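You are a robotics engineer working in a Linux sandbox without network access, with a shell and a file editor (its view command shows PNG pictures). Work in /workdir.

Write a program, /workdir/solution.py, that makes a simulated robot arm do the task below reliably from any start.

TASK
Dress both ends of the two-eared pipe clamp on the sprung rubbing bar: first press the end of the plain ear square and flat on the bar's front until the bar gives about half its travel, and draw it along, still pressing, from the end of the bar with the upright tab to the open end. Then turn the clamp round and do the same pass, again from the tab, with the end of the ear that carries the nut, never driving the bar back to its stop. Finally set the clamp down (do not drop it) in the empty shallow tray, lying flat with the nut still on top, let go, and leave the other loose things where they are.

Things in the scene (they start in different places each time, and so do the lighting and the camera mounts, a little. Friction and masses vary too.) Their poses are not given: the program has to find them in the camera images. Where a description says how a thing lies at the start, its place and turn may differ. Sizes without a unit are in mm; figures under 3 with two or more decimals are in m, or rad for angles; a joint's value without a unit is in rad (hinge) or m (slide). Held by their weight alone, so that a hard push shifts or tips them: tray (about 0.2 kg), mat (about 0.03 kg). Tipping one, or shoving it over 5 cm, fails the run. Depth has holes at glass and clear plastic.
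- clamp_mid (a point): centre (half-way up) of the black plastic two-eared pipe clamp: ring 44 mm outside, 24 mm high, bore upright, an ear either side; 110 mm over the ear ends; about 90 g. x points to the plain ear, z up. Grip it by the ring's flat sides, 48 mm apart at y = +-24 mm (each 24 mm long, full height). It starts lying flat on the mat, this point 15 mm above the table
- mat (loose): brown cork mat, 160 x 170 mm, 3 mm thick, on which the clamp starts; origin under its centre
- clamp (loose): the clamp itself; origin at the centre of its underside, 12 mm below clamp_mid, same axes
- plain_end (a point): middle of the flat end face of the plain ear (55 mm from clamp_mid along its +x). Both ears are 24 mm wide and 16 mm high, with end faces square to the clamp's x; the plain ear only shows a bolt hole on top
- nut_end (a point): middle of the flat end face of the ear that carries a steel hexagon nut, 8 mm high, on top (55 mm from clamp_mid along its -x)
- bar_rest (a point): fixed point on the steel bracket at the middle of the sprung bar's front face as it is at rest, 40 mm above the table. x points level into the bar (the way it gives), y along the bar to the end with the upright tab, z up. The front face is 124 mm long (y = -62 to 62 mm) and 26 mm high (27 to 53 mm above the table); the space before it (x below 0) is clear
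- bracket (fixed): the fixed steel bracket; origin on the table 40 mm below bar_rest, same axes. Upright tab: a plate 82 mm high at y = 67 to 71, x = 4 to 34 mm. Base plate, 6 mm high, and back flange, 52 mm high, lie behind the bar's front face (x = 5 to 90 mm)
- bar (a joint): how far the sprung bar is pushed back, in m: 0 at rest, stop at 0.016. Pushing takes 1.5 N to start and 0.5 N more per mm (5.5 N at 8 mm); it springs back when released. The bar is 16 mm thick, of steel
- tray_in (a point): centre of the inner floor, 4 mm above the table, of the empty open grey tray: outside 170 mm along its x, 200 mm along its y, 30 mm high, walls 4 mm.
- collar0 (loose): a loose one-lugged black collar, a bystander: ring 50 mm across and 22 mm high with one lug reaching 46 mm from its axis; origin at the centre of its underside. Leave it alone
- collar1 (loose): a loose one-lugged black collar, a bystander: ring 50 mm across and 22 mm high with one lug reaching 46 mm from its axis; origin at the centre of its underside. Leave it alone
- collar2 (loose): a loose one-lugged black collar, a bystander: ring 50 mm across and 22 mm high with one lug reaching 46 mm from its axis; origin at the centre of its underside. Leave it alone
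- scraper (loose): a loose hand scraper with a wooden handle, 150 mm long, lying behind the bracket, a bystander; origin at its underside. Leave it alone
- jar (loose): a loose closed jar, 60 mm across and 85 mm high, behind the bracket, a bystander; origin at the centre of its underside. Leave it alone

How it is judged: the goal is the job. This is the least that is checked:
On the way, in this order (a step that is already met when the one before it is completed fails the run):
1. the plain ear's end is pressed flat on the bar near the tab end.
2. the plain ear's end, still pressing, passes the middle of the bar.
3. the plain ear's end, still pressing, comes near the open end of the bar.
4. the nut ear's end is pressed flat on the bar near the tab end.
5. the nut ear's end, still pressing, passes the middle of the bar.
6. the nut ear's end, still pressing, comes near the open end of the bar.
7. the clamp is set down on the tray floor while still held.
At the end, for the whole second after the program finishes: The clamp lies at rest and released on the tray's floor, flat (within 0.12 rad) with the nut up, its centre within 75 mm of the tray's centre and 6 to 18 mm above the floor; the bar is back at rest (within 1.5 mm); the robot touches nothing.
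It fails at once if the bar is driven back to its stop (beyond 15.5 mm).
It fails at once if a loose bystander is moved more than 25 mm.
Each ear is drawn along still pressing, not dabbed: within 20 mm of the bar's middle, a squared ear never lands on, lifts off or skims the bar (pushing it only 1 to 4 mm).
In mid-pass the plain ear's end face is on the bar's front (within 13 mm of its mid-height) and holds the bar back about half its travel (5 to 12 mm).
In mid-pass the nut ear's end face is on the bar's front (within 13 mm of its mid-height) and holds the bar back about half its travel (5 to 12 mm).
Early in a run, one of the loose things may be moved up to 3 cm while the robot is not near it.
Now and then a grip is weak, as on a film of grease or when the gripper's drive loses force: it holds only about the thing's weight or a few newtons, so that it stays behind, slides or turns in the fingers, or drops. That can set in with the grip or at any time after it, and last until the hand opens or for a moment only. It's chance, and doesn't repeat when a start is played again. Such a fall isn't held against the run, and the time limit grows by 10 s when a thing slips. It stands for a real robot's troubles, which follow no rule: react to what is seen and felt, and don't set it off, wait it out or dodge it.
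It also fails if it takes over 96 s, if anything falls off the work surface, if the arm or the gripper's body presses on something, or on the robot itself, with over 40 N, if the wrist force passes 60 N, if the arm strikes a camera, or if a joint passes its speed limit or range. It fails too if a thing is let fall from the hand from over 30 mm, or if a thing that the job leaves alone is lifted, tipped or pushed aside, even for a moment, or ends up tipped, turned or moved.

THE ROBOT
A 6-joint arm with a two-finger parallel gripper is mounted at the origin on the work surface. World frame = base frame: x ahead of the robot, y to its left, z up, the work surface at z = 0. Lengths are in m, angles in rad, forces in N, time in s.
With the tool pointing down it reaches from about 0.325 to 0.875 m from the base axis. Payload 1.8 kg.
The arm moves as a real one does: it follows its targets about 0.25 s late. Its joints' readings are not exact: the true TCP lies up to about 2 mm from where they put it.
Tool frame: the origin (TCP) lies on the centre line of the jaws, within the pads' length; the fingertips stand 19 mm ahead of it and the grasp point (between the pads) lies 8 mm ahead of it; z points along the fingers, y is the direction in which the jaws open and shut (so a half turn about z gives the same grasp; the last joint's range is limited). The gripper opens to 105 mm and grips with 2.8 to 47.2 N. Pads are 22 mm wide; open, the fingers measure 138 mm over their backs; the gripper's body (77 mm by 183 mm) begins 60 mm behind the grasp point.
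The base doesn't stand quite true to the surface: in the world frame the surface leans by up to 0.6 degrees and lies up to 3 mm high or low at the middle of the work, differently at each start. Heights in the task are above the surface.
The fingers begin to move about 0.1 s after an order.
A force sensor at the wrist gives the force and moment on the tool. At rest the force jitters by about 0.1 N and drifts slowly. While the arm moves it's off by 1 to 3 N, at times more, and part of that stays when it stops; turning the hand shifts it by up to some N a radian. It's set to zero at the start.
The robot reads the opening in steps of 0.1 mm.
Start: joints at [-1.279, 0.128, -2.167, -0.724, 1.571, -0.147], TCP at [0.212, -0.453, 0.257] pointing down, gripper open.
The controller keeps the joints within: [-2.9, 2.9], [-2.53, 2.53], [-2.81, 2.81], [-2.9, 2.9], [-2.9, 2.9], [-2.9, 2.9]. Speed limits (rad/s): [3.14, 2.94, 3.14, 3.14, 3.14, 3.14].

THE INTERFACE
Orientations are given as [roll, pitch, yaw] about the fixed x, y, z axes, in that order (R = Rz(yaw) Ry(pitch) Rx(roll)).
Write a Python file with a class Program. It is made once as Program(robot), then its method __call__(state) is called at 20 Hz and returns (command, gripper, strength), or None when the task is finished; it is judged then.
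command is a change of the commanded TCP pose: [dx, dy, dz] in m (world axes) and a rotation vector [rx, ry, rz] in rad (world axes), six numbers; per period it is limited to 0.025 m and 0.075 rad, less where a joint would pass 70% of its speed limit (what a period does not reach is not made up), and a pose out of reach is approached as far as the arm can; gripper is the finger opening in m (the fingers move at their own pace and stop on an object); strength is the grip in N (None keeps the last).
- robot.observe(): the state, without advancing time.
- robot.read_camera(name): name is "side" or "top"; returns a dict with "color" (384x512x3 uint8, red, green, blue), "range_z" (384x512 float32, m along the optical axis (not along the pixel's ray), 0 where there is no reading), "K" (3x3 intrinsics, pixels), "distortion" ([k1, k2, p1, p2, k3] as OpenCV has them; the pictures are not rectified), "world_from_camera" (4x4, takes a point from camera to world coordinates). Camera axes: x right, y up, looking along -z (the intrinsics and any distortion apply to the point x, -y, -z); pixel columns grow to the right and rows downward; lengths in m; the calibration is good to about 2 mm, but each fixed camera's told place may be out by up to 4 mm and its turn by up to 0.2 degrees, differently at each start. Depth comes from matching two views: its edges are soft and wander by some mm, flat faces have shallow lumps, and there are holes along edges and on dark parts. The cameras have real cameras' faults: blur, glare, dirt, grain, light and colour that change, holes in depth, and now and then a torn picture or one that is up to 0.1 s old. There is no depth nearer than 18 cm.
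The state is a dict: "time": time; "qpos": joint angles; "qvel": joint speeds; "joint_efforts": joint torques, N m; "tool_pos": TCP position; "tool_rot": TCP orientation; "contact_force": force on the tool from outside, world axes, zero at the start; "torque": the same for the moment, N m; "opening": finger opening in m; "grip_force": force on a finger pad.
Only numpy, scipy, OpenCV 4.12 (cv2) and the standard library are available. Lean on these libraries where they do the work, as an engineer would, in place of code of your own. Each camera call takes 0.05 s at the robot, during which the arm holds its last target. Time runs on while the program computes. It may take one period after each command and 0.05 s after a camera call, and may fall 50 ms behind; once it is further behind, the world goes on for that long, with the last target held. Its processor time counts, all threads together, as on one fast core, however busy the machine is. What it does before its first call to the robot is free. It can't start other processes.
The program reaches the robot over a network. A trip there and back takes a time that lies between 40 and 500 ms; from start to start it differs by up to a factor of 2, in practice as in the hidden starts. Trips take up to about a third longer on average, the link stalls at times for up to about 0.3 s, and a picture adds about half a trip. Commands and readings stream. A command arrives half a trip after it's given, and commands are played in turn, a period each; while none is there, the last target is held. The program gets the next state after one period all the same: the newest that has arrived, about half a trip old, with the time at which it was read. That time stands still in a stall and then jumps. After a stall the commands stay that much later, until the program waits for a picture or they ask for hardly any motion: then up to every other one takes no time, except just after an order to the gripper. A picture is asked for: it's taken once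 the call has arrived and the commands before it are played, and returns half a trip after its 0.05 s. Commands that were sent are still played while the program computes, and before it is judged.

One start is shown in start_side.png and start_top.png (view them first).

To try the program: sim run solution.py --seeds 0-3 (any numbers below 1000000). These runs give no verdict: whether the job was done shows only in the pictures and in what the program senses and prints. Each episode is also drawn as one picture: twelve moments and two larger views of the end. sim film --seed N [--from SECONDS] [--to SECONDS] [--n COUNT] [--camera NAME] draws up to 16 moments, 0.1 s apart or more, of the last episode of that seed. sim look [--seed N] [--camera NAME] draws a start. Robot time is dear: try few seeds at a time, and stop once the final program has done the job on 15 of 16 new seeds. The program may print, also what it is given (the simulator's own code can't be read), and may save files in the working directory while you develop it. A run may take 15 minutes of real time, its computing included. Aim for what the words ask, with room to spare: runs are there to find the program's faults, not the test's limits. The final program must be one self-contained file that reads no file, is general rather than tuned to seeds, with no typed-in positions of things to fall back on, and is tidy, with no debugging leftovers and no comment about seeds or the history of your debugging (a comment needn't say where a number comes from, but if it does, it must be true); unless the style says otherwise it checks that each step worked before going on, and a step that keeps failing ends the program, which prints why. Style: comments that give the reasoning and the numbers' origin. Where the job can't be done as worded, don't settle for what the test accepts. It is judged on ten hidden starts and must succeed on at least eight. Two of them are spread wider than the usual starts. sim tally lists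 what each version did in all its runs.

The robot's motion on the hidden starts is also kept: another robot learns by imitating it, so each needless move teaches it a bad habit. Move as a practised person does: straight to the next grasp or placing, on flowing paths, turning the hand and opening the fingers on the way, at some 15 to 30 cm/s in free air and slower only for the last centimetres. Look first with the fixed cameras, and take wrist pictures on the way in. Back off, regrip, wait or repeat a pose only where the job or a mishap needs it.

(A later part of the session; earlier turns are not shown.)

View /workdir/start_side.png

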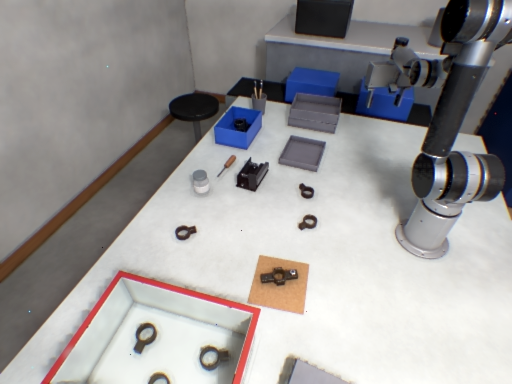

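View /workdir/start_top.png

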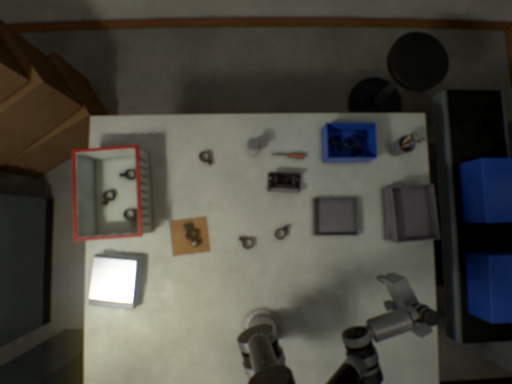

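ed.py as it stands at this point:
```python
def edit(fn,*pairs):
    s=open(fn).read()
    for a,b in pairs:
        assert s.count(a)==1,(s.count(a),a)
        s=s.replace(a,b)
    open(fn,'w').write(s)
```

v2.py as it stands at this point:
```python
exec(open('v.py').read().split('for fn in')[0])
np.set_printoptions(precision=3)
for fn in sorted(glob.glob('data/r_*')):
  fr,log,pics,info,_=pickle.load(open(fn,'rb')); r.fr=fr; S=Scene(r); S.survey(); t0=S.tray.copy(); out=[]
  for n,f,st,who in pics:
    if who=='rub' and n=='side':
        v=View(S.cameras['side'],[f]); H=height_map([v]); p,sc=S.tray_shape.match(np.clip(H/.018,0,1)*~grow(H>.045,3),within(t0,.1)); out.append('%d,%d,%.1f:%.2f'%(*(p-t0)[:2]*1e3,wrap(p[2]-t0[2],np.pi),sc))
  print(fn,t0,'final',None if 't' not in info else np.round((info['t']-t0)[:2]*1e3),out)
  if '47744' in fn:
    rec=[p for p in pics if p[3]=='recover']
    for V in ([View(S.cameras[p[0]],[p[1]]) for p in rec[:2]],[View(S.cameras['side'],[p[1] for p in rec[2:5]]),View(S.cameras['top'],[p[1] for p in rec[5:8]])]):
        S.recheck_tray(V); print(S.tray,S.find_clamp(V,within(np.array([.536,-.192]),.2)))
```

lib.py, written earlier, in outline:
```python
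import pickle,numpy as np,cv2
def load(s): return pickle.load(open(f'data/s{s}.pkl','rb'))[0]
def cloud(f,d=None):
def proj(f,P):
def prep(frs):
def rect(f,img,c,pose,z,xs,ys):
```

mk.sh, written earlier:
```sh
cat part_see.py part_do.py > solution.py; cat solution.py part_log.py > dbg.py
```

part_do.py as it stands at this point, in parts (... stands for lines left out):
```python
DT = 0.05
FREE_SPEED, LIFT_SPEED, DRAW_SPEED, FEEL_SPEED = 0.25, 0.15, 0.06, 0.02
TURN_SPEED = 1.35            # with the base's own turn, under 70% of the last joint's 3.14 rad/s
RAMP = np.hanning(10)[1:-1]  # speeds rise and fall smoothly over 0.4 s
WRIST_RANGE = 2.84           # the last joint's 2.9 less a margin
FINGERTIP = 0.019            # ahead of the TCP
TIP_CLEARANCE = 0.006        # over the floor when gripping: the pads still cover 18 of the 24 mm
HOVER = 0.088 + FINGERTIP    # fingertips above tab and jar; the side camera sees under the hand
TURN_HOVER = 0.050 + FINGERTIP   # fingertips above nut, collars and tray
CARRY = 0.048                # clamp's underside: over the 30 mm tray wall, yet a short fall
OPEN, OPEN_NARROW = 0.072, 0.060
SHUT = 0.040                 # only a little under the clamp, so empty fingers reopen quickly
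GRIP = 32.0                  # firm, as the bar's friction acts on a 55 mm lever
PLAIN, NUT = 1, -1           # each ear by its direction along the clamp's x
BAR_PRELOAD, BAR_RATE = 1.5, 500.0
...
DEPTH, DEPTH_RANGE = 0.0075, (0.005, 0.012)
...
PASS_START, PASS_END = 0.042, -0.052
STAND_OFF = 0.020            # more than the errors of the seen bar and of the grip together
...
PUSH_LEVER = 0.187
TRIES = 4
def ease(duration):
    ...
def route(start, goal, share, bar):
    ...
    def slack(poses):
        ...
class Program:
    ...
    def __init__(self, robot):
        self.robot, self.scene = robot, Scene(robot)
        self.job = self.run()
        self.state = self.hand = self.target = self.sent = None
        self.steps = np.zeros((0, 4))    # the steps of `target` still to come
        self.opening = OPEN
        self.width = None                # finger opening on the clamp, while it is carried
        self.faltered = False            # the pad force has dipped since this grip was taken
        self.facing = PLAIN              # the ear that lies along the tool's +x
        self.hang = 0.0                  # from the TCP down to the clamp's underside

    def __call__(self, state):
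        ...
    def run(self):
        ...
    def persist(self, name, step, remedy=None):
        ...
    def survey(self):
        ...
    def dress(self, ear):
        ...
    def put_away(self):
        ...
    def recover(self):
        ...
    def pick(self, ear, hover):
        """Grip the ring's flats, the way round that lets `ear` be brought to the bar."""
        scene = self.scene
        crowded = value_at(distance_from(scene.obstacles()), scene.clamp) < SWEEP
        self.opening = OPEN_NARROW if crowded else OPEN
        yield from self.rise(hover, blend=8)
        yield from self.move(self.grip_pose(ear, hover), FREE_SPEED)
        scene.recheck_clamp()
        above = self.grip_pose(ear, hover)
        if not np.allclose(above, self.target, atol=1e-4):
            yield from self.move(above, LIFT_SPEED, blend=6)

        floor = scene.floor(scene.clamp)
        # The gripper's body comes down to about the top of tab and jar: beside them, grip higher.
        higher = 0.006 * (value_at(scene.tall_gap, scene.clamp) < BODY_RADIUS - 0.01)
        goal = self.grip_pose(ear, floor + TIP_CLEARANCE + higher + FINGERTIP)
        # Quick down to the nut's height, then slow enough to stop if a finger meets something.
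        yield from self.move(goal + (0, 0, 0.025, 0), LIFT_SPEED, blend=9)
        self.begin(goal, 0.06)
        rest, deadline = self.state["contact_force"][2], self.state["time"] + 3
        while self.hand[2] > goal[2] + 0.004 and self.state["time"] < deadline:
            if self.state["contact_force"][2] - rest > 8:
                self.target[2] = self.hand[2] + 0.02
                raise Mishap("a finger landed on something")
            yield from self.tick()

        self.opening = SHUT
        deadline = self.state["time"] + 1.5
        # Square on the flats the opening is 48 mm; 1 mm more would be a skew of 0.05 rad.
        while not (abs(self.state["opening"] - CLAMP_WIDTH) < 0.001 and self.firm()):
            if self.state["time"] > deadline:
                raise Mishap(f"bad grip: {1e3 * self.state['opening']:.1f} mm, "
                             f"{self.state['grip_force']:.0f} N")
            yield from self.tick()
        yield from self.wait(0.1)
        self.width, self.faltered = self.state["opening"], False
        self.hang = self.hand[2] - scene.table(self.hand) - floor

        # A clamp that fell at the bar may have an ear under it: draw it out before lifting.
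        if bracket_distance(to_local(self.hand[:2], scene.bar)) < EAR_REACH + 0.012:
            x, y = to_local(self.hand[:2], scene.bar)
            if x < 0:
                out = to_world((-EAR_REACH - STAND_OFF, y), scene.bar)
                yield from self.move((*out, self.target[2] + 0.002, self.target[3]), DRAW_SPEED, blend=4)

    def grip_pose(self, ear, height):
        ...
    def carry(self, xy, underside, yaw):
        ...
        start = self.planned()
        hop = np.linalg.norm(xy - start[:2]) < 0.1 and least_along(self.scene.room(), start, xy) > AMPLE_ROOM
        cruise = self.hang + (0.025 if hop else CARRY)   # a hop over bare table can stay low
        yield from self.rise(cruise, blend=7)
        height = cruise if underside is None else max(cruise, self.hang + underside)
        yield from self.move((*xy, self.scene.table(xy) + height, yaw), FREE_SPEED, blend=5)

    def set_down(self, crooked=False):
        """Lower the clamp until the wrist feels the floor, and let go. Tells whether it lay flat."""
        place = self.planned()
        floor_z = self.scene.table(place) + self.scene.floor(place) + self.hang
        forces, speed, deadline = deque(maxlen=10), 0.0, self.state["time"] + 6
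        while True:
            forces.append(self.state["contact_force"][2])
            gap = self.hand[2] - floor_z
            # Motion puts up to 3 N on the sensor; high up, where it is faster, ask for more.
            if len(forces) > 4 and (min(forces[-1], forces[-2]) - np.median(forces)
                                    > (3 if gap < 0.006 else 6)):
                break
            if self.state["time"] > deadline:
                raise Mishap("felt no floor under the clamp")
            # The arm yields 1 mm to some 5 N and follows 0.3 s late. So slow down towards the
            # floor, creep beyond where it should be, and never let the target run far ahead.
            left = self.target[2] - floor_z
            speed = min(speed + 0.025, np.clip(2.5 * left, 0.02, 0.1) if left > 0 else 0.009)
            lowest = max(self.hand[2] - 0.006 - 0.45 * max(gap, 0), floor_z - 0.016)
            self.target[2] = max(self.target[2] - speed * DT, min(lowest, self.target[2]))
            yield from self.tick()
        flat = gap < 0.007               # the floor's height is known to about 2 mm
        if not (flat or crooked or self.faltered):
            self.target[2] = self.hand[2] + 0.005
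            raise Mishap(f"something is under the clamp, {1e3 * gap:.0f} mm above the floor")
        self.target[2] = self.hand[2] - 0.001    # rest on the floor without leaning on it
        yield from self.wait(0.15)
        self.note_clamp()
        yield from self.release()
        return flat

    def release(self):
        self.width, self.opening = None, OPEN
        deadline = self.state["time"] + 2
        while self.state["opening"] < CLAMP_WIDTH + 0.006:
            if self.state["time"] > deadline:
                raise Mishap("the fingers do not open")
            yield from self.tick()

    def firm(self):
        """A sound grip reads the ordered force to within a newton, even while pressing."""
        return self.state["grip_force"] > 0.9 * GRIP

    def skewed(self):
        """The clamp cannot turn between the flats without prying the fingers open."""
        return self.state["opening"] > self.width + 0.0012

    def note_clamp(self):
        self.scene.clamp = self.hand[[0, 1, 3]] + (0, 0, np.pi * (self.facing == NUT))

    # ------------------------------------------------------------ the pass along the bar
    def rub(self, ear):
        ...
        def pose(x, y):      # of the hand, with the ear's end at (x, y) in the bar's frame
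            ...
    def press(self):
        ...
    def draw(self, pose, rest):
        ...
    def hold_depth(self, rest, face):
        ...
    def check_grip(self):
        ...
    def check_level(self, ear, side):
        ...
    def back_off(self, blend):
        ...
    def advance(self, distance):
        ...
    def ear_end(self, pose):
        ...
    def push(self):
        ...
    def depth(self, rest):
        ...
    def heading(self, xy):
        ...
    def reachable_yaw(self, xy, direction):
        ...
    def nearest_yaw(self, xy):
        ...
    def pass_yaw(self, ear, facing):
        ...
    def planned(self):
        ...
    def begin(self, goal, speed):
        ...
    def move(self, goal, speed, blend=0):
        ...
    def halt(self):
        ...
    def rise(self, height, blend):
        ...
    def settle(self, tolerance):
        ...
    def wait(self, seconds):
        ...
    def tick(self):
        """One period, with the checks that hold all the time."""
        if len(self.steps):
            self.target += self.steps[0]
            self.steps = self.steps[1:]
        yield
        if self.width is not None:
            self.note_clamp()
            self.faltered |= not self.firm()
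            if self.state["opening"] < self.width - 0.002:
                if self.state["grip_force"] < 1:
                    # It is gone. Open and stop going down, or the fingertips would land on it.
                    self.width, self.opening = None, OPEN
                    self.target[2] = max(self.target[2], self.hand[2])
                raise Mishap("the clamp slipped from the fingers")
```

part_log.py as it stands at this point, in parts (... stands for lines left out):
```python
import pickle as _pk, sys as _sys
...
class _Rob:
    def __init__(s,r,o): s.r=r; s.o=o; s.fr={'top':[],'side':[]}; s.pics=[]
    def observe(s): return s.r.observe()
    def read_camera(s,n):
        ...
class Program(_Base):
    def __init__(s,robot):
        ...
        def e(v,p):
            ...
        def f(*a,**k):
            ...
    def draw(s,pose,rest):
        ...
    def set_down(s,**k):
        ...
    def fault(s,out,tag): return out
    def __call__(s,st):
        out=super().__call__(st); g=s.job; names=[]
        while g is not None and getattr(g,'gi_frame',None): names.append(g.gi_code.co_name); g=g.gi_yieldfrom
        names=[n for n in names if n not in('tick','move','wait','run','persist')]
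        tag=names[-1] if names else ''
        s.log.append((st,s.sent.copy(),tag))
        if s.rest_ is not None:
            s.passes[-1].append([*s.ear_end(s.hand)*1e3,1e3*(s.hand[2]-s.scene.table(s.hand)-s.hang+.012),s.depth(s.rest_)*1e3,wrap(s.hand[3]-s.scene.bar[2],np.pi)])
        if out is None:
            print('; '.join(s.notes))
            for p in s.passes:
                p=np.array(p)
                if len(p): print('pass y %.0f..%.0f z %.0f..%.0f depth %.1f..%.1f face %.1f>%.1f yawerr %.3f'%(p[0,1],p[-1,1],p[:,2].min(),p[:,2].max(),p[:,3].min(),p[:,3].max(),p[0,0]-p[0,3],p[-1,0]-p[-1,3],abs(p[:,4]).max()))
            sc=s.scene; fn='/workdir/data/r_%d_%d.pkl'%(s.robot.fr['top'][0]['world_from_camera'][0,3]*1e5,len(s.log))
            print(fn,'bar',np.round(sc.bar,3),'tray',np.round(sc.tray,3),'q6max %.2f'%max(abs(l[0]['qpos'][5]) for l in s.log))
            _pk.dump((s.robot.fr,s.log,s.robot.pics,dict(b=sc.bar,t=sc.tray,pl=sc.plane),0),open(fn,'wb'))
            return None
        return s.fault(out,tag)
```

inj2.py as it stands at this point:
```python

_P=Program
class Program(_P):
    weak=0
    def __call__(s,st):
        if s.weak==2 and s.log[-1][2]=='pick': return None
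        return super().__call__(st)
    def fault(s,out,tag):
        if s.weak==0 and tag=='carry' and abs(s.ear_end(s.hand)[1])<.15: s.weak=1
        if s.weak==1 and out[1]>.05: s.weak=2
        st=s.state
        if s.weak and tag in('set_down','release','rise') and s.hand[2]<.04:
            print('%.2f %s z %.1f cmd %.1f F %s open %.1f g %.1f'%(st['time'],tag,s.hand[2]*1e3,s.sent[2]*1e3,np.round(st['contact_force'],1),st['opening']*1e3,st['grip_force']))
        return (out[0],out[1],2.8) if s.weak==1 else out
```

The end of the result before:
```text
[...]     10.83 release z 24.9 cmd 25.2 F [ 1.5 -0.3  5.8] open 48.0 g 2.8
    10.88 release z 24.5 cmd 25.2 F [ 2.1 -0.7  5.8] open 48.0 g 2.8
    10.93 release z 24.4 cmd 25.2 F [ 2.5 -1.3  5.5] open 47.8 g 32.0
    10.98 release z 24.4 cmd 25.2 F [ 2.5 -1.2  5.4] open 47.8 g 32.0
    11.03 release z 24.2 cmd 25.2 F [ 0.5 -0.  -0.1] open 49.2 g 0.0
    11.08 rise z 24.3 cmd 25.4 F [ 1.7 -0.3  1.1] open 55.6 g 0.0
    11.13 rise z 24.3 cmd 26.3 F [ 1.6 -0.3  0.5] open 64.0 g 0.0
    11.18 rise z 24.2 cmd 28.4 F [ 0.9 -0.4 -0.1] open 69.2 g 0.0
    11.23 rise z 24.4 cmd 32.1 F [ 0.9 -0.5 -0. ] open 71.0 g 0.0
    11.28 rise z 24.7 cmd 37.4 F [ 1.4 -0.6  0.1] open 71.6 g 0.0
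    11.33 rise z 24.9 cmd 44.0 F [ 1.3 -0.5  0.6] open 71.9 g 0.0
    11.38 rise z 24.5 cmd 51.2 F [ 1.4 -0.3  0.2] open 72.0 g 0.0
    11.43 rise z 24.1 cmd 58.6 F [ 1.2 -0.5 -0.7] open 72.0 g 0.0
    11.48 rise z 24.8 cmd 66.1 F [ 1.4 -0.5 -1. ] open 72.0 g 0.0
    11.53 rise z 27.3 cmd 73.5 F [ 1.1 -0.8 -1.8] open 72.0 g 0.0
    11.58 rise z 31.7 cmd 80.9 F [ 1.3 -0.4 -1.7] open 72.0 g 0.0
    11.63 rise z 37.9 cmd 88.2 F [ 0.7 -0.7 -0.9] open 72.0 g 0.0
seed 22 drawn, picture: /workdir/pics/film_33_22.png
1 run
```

```bash
cd /workdir; python3 - <<'E'
import cv2,numpy as np
im=cv2.imread('pics/part_2_22.png'); fr=[im[225*(i//4):225*(i//4+1),300*(i%4):300*(i%4+1)] for i in range(12)]
up=[cv2.resize(f[80:140,120:200],None,fx=10,fy=10,interpolation=cv2.INTER_CUBIC) for f in fr]
T=up[-1][150:330,220:620]
for i,u in enumerate(up):
    r=cv2.matchTemplate(u,T,cv2.TM_CCOEFF_NORMED); _,m,_,p=cv2.minMaxLoc(r); print('%.1f'%(7.6+i*4.02/11),(p[0]-220)/10,(p[1]-150)/10,round(m,2))
big=cv2.imread('pics/film_32_22.png')[840:960,830:990]
cv2.imwrite('a.png',np.vstack([np.hstack([u[100:550,100:500] for u in up[4:8]]),np.hstack([u[100:550,100:500] for u in up[8:]]),np.pad(cv2.resize(big,None,fx=6,fy=6,interpolation=cv2.INTER_CUBIC),((0,0),(0,640),(0,0)))]))
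E
```

View /workdir/a.png

```text
7.6 5.9 -12.0 0.57
8.0 7.7 2.0 0.68
8.3 2.7 -6.0 0.87
8.7 0.5 -8.3 0.92
9.1 0.3 -4.1 0.94
9.4 0.1 -2.9 0.96
9.8 0.1 -1.7 0.97
10.2 0.1 -1.1 0.98
10.5 0.1 -0.6 0.98
10.9 0.1 0.0 0.98
11.3 0.0 0.2 0.99
11.6 0.0 0.0 1.0
```

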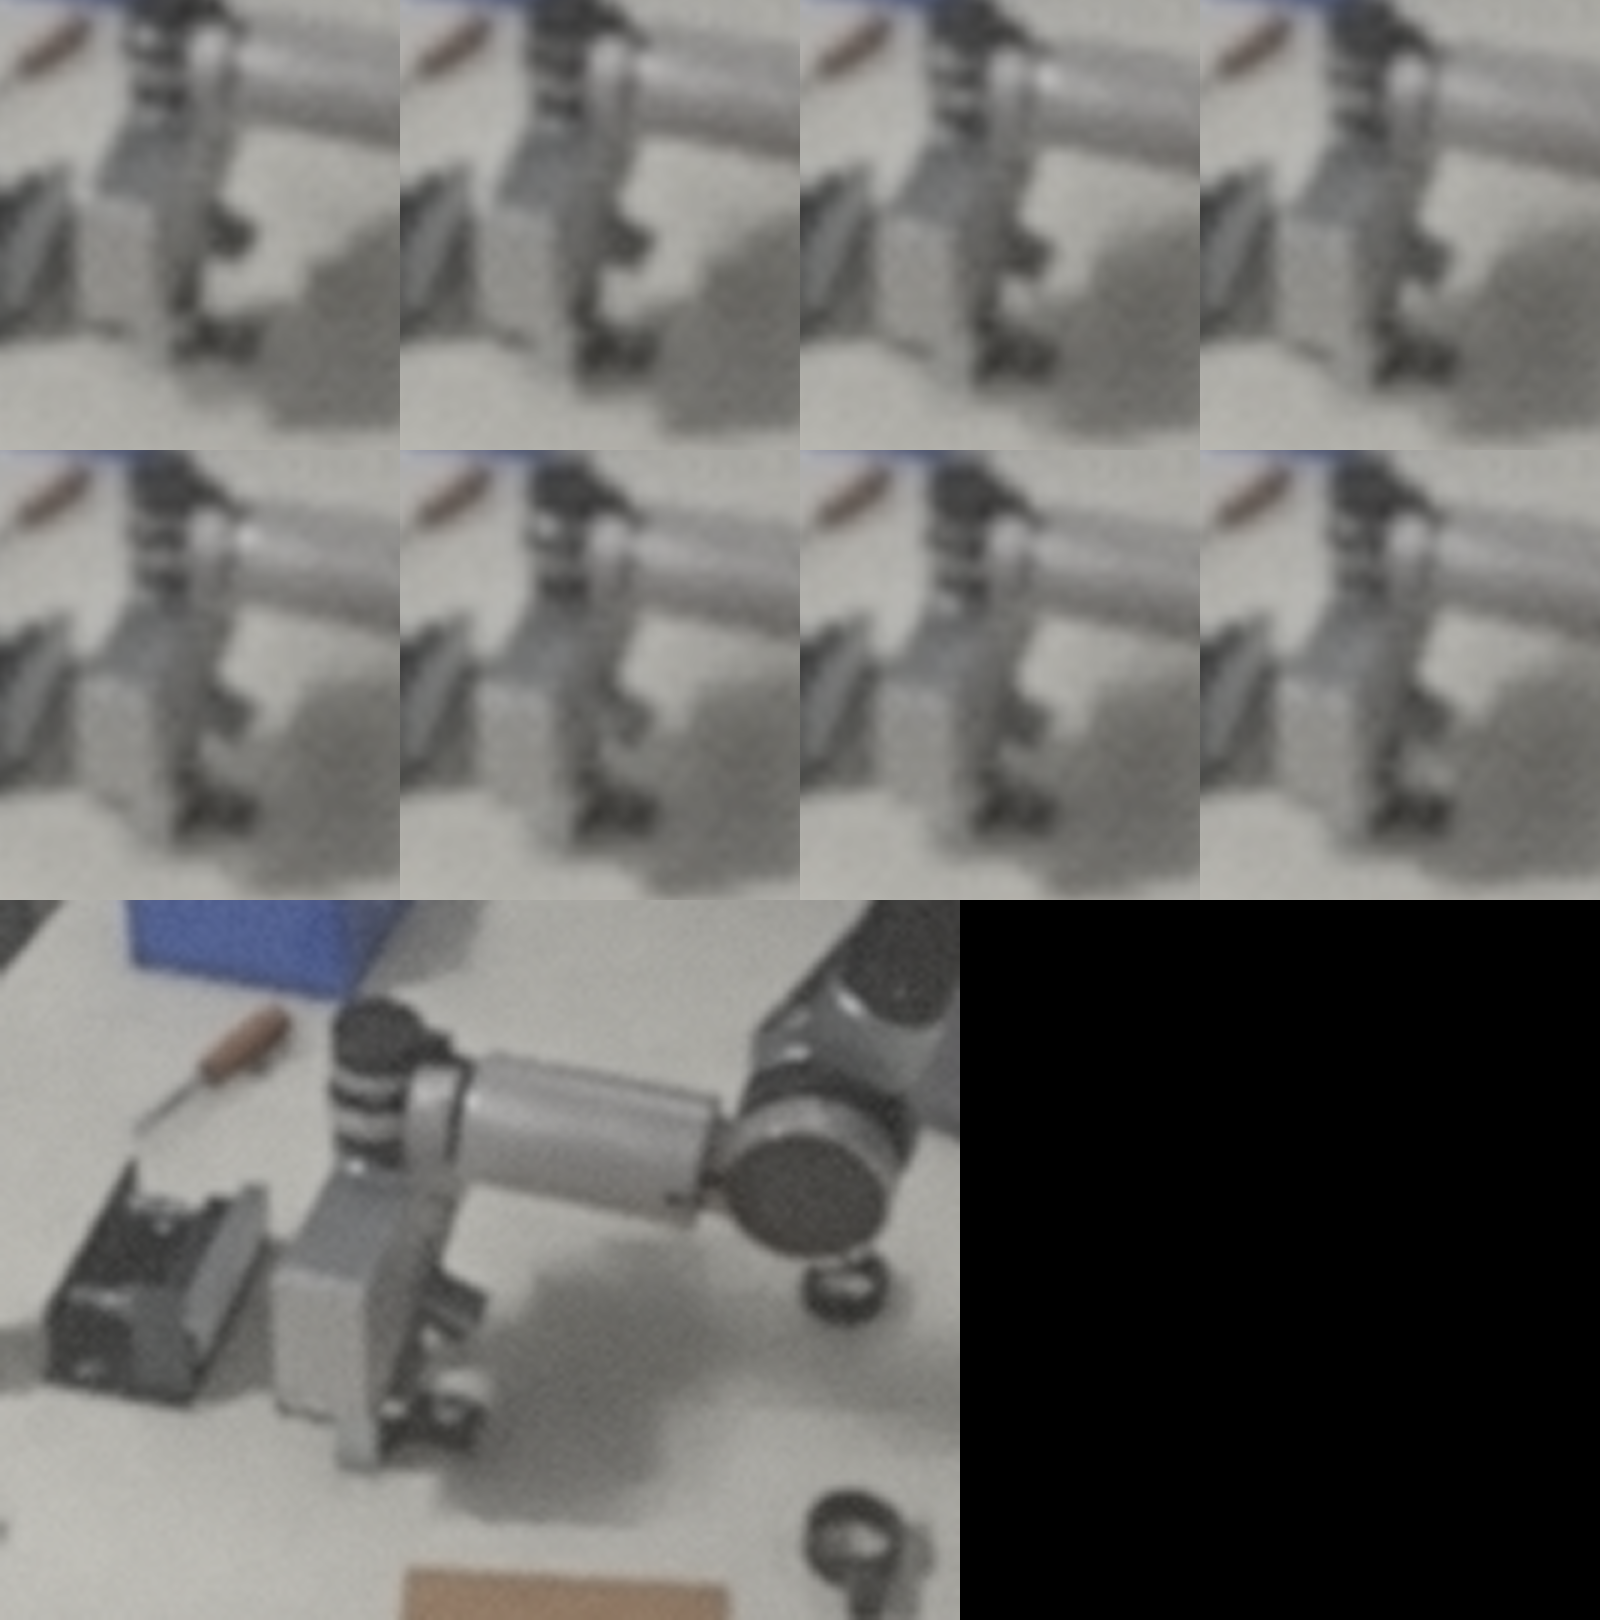

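```bash
cd /workdir; python3 - <<'E'
from ed import edit
s=open('part_do.py').read()
a=s.index('    def set_down(self'); b=s.index('    def firm(self')
s=s[:a]+'''    def set_down(self, crooked=False):
        """Lower the clamp until the wrist feels the floor, and let go. Tells whether it lay flat."""
        place = self.planned()
        floor_z = self.scene.table(place) + self.scene.floor(place) + self.hang
        forces, speed, deadline = [], 0.0, self.state["time"] + 8
        while True:
            forces.append(self.state["contact_force"][2])
            gap = self.hand[2] - floor_z
            # Motion puts up to 3 N on the sensor; high up, where it is faster, ask for more.
            if len(forces) > 6 and min(forces[-2:]) - np.median(forces[:6]) > (3 if gap < 0.006 else 5):
                break
            # A weak grip passes on no force: the fingers just slide down the standing clamp.
            # Stop before their tips reach the floor, where they would jam on opening.
            if self.faltered and gap < -0.002:
                break
            if self.state["time"] > deadline:
                raise Mishap("felt no floor under the clamp")
            # The arm yields 1 mm to some 5 N and follows 0.3 s late. So slow down towards the
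            # floor, creep beyond where it should be, and never let the target run far ahead,
            # least of all when the clamp may hang lower than it did.
            left = self.target[2] - floor_z
            speed = min(speed + 0.025, np.clip(2.5 * left, 0.02, 0.1) if left > 0 else 0.009)
            lead = 0.006 + (0.15 if crooked or self.faltered else 0.45) * max(gap, 0)
            lowest = max(self.hand[2] - lead, floor_z - 0.012)
            self.target[2] = max(self.target[2] - speed * DT, min(lowest, self.target[2]))
            yield from self.tick()
        flat = gap < 0.007               # the floor's height is known to about 2 mm
        if not (flat or crooked or self.faltered):
            self.target[2] = self.hand[2] + 0.005
            raise Mishap(f"something is under the clamp, {1e3 * gap:.0f} mm above the floor")
        # Rest on the floor without leaning on it. If the fingertips may be near it too, allow
        # the arm its whole lag to come back up.
        self.target[2] = max(self.hand[2] - 0.001, floor_z - 0.002)
        yield from self.wait(0.45 if gap < -0.002 else 0.15)
        yield from self.release()
        return flat

    def release(self):
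        self.width, self.opening = None, self.wide
        deadline = self.state["time"] + 2
        while self.state["opening"] < CLAMP_WIDTH + 0.006:
            if self.state["time"] > deadline:
                raise Mishap("the fingers do not open")
            yield from self.tick()

'''+s[b:]
open('part_do.py','w').write(s)
edit('part_do.py',
("        self.opening = OPEN\n        self.width = None ","        self.opening = self.wide = OPEN  # the order to the fingers; the one that counts as open\n        self.width = None "),
("self.opening = OPEN_NARROW if crowded else OPEN","self.opening = self.wide = OPEN_NARROW if crowded else OPEN"),
('> 0.9 * GRIP','> GRIP - 1.5'),
('''        self.opening = SHUT
        deadline = self.state["time"] + 1.5''','''        self.opening = SHUT
        deadline = self.state["time"] + 1.2'''),
('''        yield
        if self.width is not None:''','''        yield
        force = self.state["contact_force"]
        if np.linalg.norm(force) > BUMP and force @ (self.target - self.hand)[:3] < 0:
            self.target[:3] = self.hand[:3] + 0.003 * force / np.linalg.norm(force)
            raise Mishap("the hand ran into something")
        if self.width is not None:'''),
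("TRIES = 4\n","BUMP = 35.0                  # setting down gives up to 25 N; the wrist's limit is 60\nTRIES = 4\n"),
)
edit('part_log.py',('''        if out is None:
''','''        if np.linalg.norm(st['contact_force'])>28: print('%.2f %s F %s z %.1f cmd %.1f open %.1f'%(st['time'],tag,np.round(st['contact_force']),s.hand[2]*1e3,s.sent[2]*1e3,st['opening']*1e3))
        if out is None:
'''))
E
sh mk.sh; cat > inj3.py <<'E'

_P=Program
class Program(_P):
    # a grip that passes on no force: the program's own force reading is capped while the drive is weak
    weak=0
    def __call__(s,st):
        if s.weak==2 and s.log[-1][2]=='pick': return None
        s.raw=st['contact_force']
        if s.weak==1 and st['contact_force'][2]<7.5: st=dict(st,contact_force=np.minimum(st['contact_force'],[99,99,1]))
        return super().__call__(st)
    def fault(s,out,tag):
        if s.weak==0 and tag=='carry' and abs(s.ear_end(s.hand)[1])<.15: s.weak=1
        if s.weak==1 and out[1]>.05: s.weak=2
        st=s.state
        if s.weak and tag in('set_down','release') and s.hand[2]<.028:
            print('%.2f %s z %.1f cmd %.1f F %s open %.1f g %.1f'%(st['time'],tag,s.hand[2]*1e3,s.sent[2]*1e3,np.round(s.raw,1),st['opening']*1e3,st['grip_force']))
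        return (out[0],out[1],2.8) if s.weak==1 else out
E
cat dbg.py inj3.py > i3.py; sim run i3.py --seeds 22; sim run dbg.py --seeds 24-29
```

```text
seed 22: ran (14.21 s, 0.22 s of it while the program computed)
  peaks (forces smoothed over 0.04 s; joint_speed as a share of its limit): {'wrist_N': 6.84, 'joint_speed': 0.3}
  printed:
    8.1 s, plain ear: the grip gave way
    10.28 set_down z 27.8 cmd 23.3 F [ 1.3 -0.6 -0.8] open 48.0 g 2.8
    10.32 set_down z 27.3 cmd 22.9 F [ 0.9 -0.8 -0.6] open 48.0 g 2.8
    10.38 set_down z 26.8 cmd 22.4 F [ 0.3 -1.1  1.6] open 48.0 g 2.8
    10.43 set_down z 26.7 cmd 22.0 F [-0.1 -0.5  3.4] open 48.0 g 2.8
    10.47 set_down z 26.7 cmd 21.5 F [-0.3 -0.4  5.3] open 48.0 g 2.8
    10.53 set_down z 26.4 cmd 21.1 F [-0.2 -0.5  5.3] open 48.0 g 2.8
    10.57 set_down z 26.1 cmd 20.6 F [-0.1 -0.6  5.5] open 48.0 g 2.8
    10.62 set_down z 25.6 cmd 20.2 F [ 0.3 -0.6  5.5] open 48.0 g 2.8
    10.68 set_down z 25.2 cmd 19.7 F [ 0.4 -0.4  5.4] open 48.0 g 2.8
    10.72 set_down z 24.8 cmd 19.3 F [ 0.7 -0.6  5.7] open 48.0 g 2.8
    10.78 set_down z 24.4 cmd 24.5 F [ 0.6 -0.7  5.9] open 48.0 g 2.8
    10.82 set_down z 24.0 cmd 24.5 F [ 0.7 -0.6  5.9] open 48.0 g 2.8
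    10.88 set_down z 23.5 cmd 24.5 F [ 0.5 -0.6  5.9] open 48.0 g 2.8
    10.93 set_down z 23.1 cmd 24.5 F [ 0.7 -0.8  5.6] open 48.0 g 2.8
    10.97 set_down z 22.7 cmd 24.5 F [ 1.7 -0.6  5.5] open 48.0 g 2.8
    11.03 set_down z 22.8 cmd 24.5 F [ 2.1 -0.7  4.5] open 48.0 g 2.8
    11.07 set_down z 22.8 cmd 24.5 F [ 2.  -0.6  4.6] open 48.0 g 2.8
    11.12 set_down z 22.8 cmd 24.5 F [ 1.9 -0.6  4.6] open 48.0 g 2.8
    11.18 set_down z 22.8 cmd 24.5 F [ 2.1 -0.6  4.6] open 48.0 g 2.8
    11.22 release z 22.8 cmd 24.5 F [ 2.3 -0.4  3.4] open 48.0 g 2.8
    11.28 release z 22.8 cmd 24.5 F [ 1.6 -0.5  0.5] open 48.0 g 2.8
    11.32 release z 23.1 cmd 24.5 F [ 0.9 -0.3 -1. ] open 47.9 g 32.0
    11.38 release z 23.7 cmd 24.5 F [ 0.9 -0.5 -0.7] open 47.9 g 32.0
    11.43 release z 24.3 cmd 24.5 F [ 1.3 -0.5 -0. ] open 49.2 g 0.0
seed 22 drawn, picture: /workdir/pics/film_34_22.png
1 run
seed 24: ran (33.67 s, 0.31 s of it while the program computed)
  peaks (forces smoothed over 0.04 s; joint_speed as a share of its limit): {'wrist_N': 14.03, 'joint_speed': 0.45}
  printed:
    Done: both ears dressed and the clamp laid in the tray.
    see(0.465,-0.297,3.85) n13 q0.67 s1.0; see(0.463,-0.298,3.73) n22 q0.72 s1.0; see(0.463,-0.298,3.74) n9 q0.75 s1.0; ear -0.2; ear 2.8; down -0.0 True; see(0.531,-0.095,4.71) n17 q0.85 s1.0; ear -1.4; ear -0.9; down 0.5 True
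    pass y 42..-44 z 43..43 depth 6.1..8.5 face 2.5>1.5 yawerr 0.008
    pass y 42..-44 z 43..43 depth 6.2..8.5 face -0.7>-1.6 yawerr 0.008
    /workdir/data/r_46700_595.pkl bar [ 0.612 -0.095  0.009] tray [0.548 0.28  3.054] q6max 1.90
seed 25: ran (27.68 s, 0.36 s of it while the program computed)
  peaks (forces smoothed over 0.04 s; joint_speed as a share of its limit): {'wrist_N': 20.51, 'joint_speed': 0.45}
  printed:
    Done: both ears dressed and the clamp laid in the tray.
    see(0.524,-0.288,3.63) n44 q0.68 s1.0; see(0.523,-0.289,3.68) n6 q0.73 s1.0; ear -1.8; ear -1.6; ear -2.3; ear -4.7; down -1.4 True
    pass y 41..-44 z 43..44 depth 6.2..9.2 face 6.2>3.4 yawerr 0.008
    pass y 41..-44 z 42..44 depth 6.3..9.2 face -1.6>-4.4 yawerr 0.009
    /workdir/data/r_46905_482.pkl bar [ 0.605 -0.152 -0.023] tray [0.34  0.296 0.262] q6max 2.84
seed 26: ran (45.6 s, 0.33 s of it while the program computed)
  peaks (forces smoothed over 0.04 s; joint_speed as a share of its limit): {'wrist_N': 19.78, 'joint_speed': 0.45}
  printed:
    6.7 s, plain ear: the clamp slipped from the fingers
    Done: both ears dressed and the clamp laid in the tray.
    see(0.472,0.168,3.63) n36 q0.75 s1.0; see(0.471,0.167,3.63) n5 q0.79 s1.0; see(0.473,0.165,3.62) n13 q0.81 s0.9; see(0.473,0.165,3.62) n16 q0.81 s1.0; down -0.2 True; see(0.582,0.029,1.65) n8 q0.80 s1.0; ear 1.2; ear 0.7; down -0.1 True; see(0.583,0.029,4.81) n15 q0.79 s1.0; ear -2.3; ear -1.6; down -0.1 True
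    pass y 41..-43 z 43..44 depth 6.4..9.4 face -0.2>-1.3 yawerr 0.009
    pass y 41..-43 z 43..44 depth 6.2..9.4 face 1.3>0.3 yawerr 0.009
    /workdir/data/r_49194_830.pkl bar [0.658 0.065 0.096] tray [ 0.42  -0.276  3.054] q6max 1.74
seed 27: ran (33.07 s, 0.3 s of it while the program computed)
  peaks (forces smoothed over 0.04 s; joint_speed as a share of its limit): {'wrist_N': 15.0, 'joint_speed': 0.47}
  printed:
    Done: both ears dressed and the clamp laid in the tray.
    see(0.431,-0.167,4.24) n48 q0.61 s1.0; see(0.431,-0.168,4.25) n20 q0.69 s1.0; ear -0.2; ear 1.9; down -0.2 True; see(0.523,-0.006,4.63) n20 q0.72 s1.0; ear -0.9; ear -4.1; down 0.0 True
    pass y 42..-43 z 43..43 depth 6.0..8.2 face 4.2>3.3 yawerr 0.008
    pass y 39..-43 z 42..44 depth 6.2..8.4 face -3.9>-4.5 yawerr 0.008
    /workdir/data/r_45391_590.pkl bar [ 0.619 -0.069 -0.062] tray [0.604 0.216 2.967] q6max 1.67
seed 28: ran (33.57 s, 0.29 s of it while the program computed)
  peaks (forces smoothed over 0.04 s; joint_speed as a share of its limit): {'wrist_N': 24.67, 'joint_speed': 0.51}
  printed:
    Done: both ears dressed and the clamp laid in the tray.
    see(0.379,-0.323,6.11) n28 q0.67 s1.0; see(0.379,-0.323,-0.17) n8 q0.71 s1.0; ear 1.2; ear 0.6; down -1.0 True; see(0.375,0.217,4.53) n28 q0.67 s1.0; ear -2.6; ear -1.2; down -0.4 True
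    pass y 41..-42 z 43..48 depth 6.1..9.7 face -1.9>-2.7 yawerr 0.002
    pass y 41..-42 z 43..48 depth 6.3..9.7 face 5.4>4.9 yawerr 0.002
    /workdir/data/r_47765_589.pkl bar [ 0.562  0.129 -0.177] tray [0.532 0.344 0.175] q6max 2.11
seed 29: ran (39.53 s, 0.42 s of it while the program computed)
  peaks (forces smoothed over 0.04 s; joint_speed as a share of its limit): {'wrist_N': 25.39, 'joint_speed': 0.63}
  printed:
    5.1 s, plain ear: the clamp slipped from the fingers
    Done: both ears dressed and the clamp laid in the tray.
    see(0.419,-0.271,5.84) n40 q0.67 s1.0; see(0.419,-0.270,5.84) n20 q0.69 s1.0; see(0.418,-0.272,5.86) n7 q0.74 s0.7; see(0.418,-0.271,5.86) n42 q0.71 s1.0; see(0.418,-0.272,5.87) n26 q0.74 s1.0; ear -2.8; ear -1.8; down 0.1 True; see(0.551,-0.143,4.59) n14 q0.70 s1.0; ear -2.5; ear -2.1; down -1.5 True
    pass y 43..-44 z 43..46 depth 6.2..11.4 face -1.7>-2.1 yawerr 0.003
    pass y 43..-42 z 44..46 depth 6.1..10.9 face 5.1>4.7 yawerr 0.003
    /workdir/data/r_48613_696.pkl bar [ 0.479  0.017 -0.091] tray [0.372 0.272 0.087] q6max 1.86
seed 24 drawn, picture: /workdir/pics/film_40_24.png
seed 25 drawn, picture: /workdir/pics/film_40_25.png
seed 26 drawn, picture: /workdir/pics/film_40_26.png
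seed 27 drawn, picture: /workdir/pics/film_40_27.png
seed 28 drawn, picture: /workdir/pics/film_40_28.png
seed 29 drawn, picture: /workdir/pics/film_40_29.png
6 run
```

```bash
cd /workdir; cat > v2.py <<'E'
exec(open('v.py').read().split('for fn in')[0])
import sys,lib
np.set_printoptions(precision=2)
ims=[]
for fn in sys.argv[1:]:
  fr,log,pics,info,_=pickle.load(open(fn,'rb')); r.fr=fr; S=Scene(r); S.survey(); V=[S.look(n,3) for n in S.NAMES]; row=[]; out=[]
  for v,n in zip(V,S.NAMES):
    p=ClampPatch(v,S.clamp,.003); ch=p.channels; e=[]
    for c in ch: p.channels=[c]; e.append(p.explain(S.clamp)[1])
    out.append(np.round(e))
    c=S.cameras[n]; u,w=np.int32(c.project(S.clamp[:2],.015)); R=22 if n=='top' else 27
    im=np.mean([f['color'] for f in fr[n]],0)[w-R:w+R,u-R:u+R,::-1]; im=cv2.resize(np.uint8(255*(im/im.max())**.7),(160,160),interpolation=cv2.INTER_CUBIC)
    q=(c.project(to_world((-.07,0),S.clamp),.02)-(u-R,w-R)+.5)*80/R; cv2.circle(im,tuple(np.int32(q)),3,(0,0,255),-1); row.append(im)
  rub=[p for p in pics if p[3]=='rub' and p[0]=='side']
  for p in (rub[1],rub[-1]):
    u,w=np.int32(lib.proj(p[1],p[2]['tool_pos'])[0]); im=p[1]['color'][w-22:w+22,u-18:u+26,::-1]; row.append(cv2.resize(np.uint8(255*(im/im.max())**.5),(160,160),interpolation=cv2.INTER_CUBIC))
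  cv2.putText(row[0],fn[7:12],(0,12),0,.45,(0,0,255)); ims.append(np.hstack(row)); print(fn,out)
ims+=[ims[0]*0]*(-len(ims)%3)
cv2.imwrite('a.png',np.vstack([np.hstack(ims[i:i+3]) for i in range(0,len(ims),3)]))
E
python3 v2.py data/r_*; cat > v3.py <<'E'
from lib import *
import glob,os
ims=[]
for fn in sorted(glob.glob('data/r_*'),key=os.path.getmtime)[-12:]:
    fr,log,pics,info,_=pickle.load(open(fn,'rb')); b=info['b']; c,s=np.cos(b[2]),np.sin(b[2]); R=np.array([[c,-s,0],[s,c,0],[0,0,1]])
    tag=np.array([l[2] for l in log]); g=lambda n:np.array([l[0][n] for l in log]); T=np.array([l[1] for l in log])
    P=(g('tool_pos')-[b[0],b[1],0])@R*1e3; Q=(T[:,:3]-[b[0],b[1],0])@R*1e3; M=(g('torque')@R)[:,1]
    i=np.where(tag=='draw')[0]
    if not len(i): continue
    i=i[i<i[0]+70]; rest=np.median(M[i[0]-25:i[0]-15]); d=((M-rest)/.187-1.5)*2; f=P[i[0],0]-d[i[0]]
    base=-b[:2]@R[:2,:2]*1e3
    plot('t.png',g('time')[i],[('base at x %.0f y %.0f: depth, cmd, y/10'%tuple(base),np.c_[d[i],Q[i,0]-f,P[i,1]/10+7])],W=480,Hh=300); ims.append(cv2.imread('t.png'))
ims+=[ims[0]*0]*(-len(ims)%4)
cv2.imwrite('b.png',np.vstack([np.hstack(ims[i:i+4]) for i in range(0,len(ims),4)]))
E
python3 v3.py
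```

View /workdir/a.png

View /workdir/b.png

```text
data/r_44430_731.pkl [array([-1., 12.]), array([10.,  9.])]
data/r_45391_590.pkl [array([12., 15.]), array([18.,  6.])]
data/r_45488_752.pkl [array([22., 11.]), array([23.,  4.])]
data/r_45571_579.pkl [array([26., 14.]), array([22.,  8.])]
data/r_46014_558.pkl [array([1., 6.]), array([19., -0.])]
data/r_46155_600.pkl [array([19.,  5.]), array([20.,  4.])]
data/r_46174_600.pkl [array([25.,  9.]), array([31., 10.])]
data/r_46265_1096.pkl [array([5., 4.]), array([8., 6.])]
data/r_46429_599.pkl [array([5., 8.]), array([13.,  7.])]
data/r_46580_744.pkl [array([13.,  4.]), array([22.,  6.])]
data/r_46700_595.pkl [array([-8., 12.]), array([13., 19.])]
data/r_46784_718.pkl [array([ 5., 14.]), array([26., 11.])]
data/r_46884_482.pkl [array([17.,  7.]), array([25.,  7.])]
data/r_46905_482.pkl [array([9., 9.]), array([20.,  7.])]
data/r_47030_586.pkl [array([9., 9.]), array([24.,  7.])]
data/r_47666_666.pkl [array([25.,  9.]), array([11.,  7.])]
data/r_47727_618.pkl [array([20.,  9.]), array([19.,  7.])]
data/r_47744_475.pkl [array([22.,  8.]), array([10.,  8.])]
data/r_47744_567.pkl [array([22.,  8.]), array([10.,  8.])]
data/r_47765_589.pkl [array([1., 3.]), array([13., 11.])]
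data/r_48613_696.pkl [array([9., 9.]), array([26., -2.])]
data/r_48776_617.pkl [array([28.,  4.]), array([23., -2.])]
data/r_48807_633.pkl [array([20.,  9.]), array([8., 5.])]
data/r_49194_830.pkl [array([12.,  5.]), array([14.,  8.])]
data/r_49296_599.pkl [array([11.,  8.]), array([18., 13.])]
data/r_49416_613.pkl [array([19.,  8.]), array([19., 12.])]
data/r_49654_1060.pkl [array([ 5., 14.]), array([17.,  8.])]
data/r_49816_773.pkl [array([22.,  4.]), array([20.,  7.])]
```

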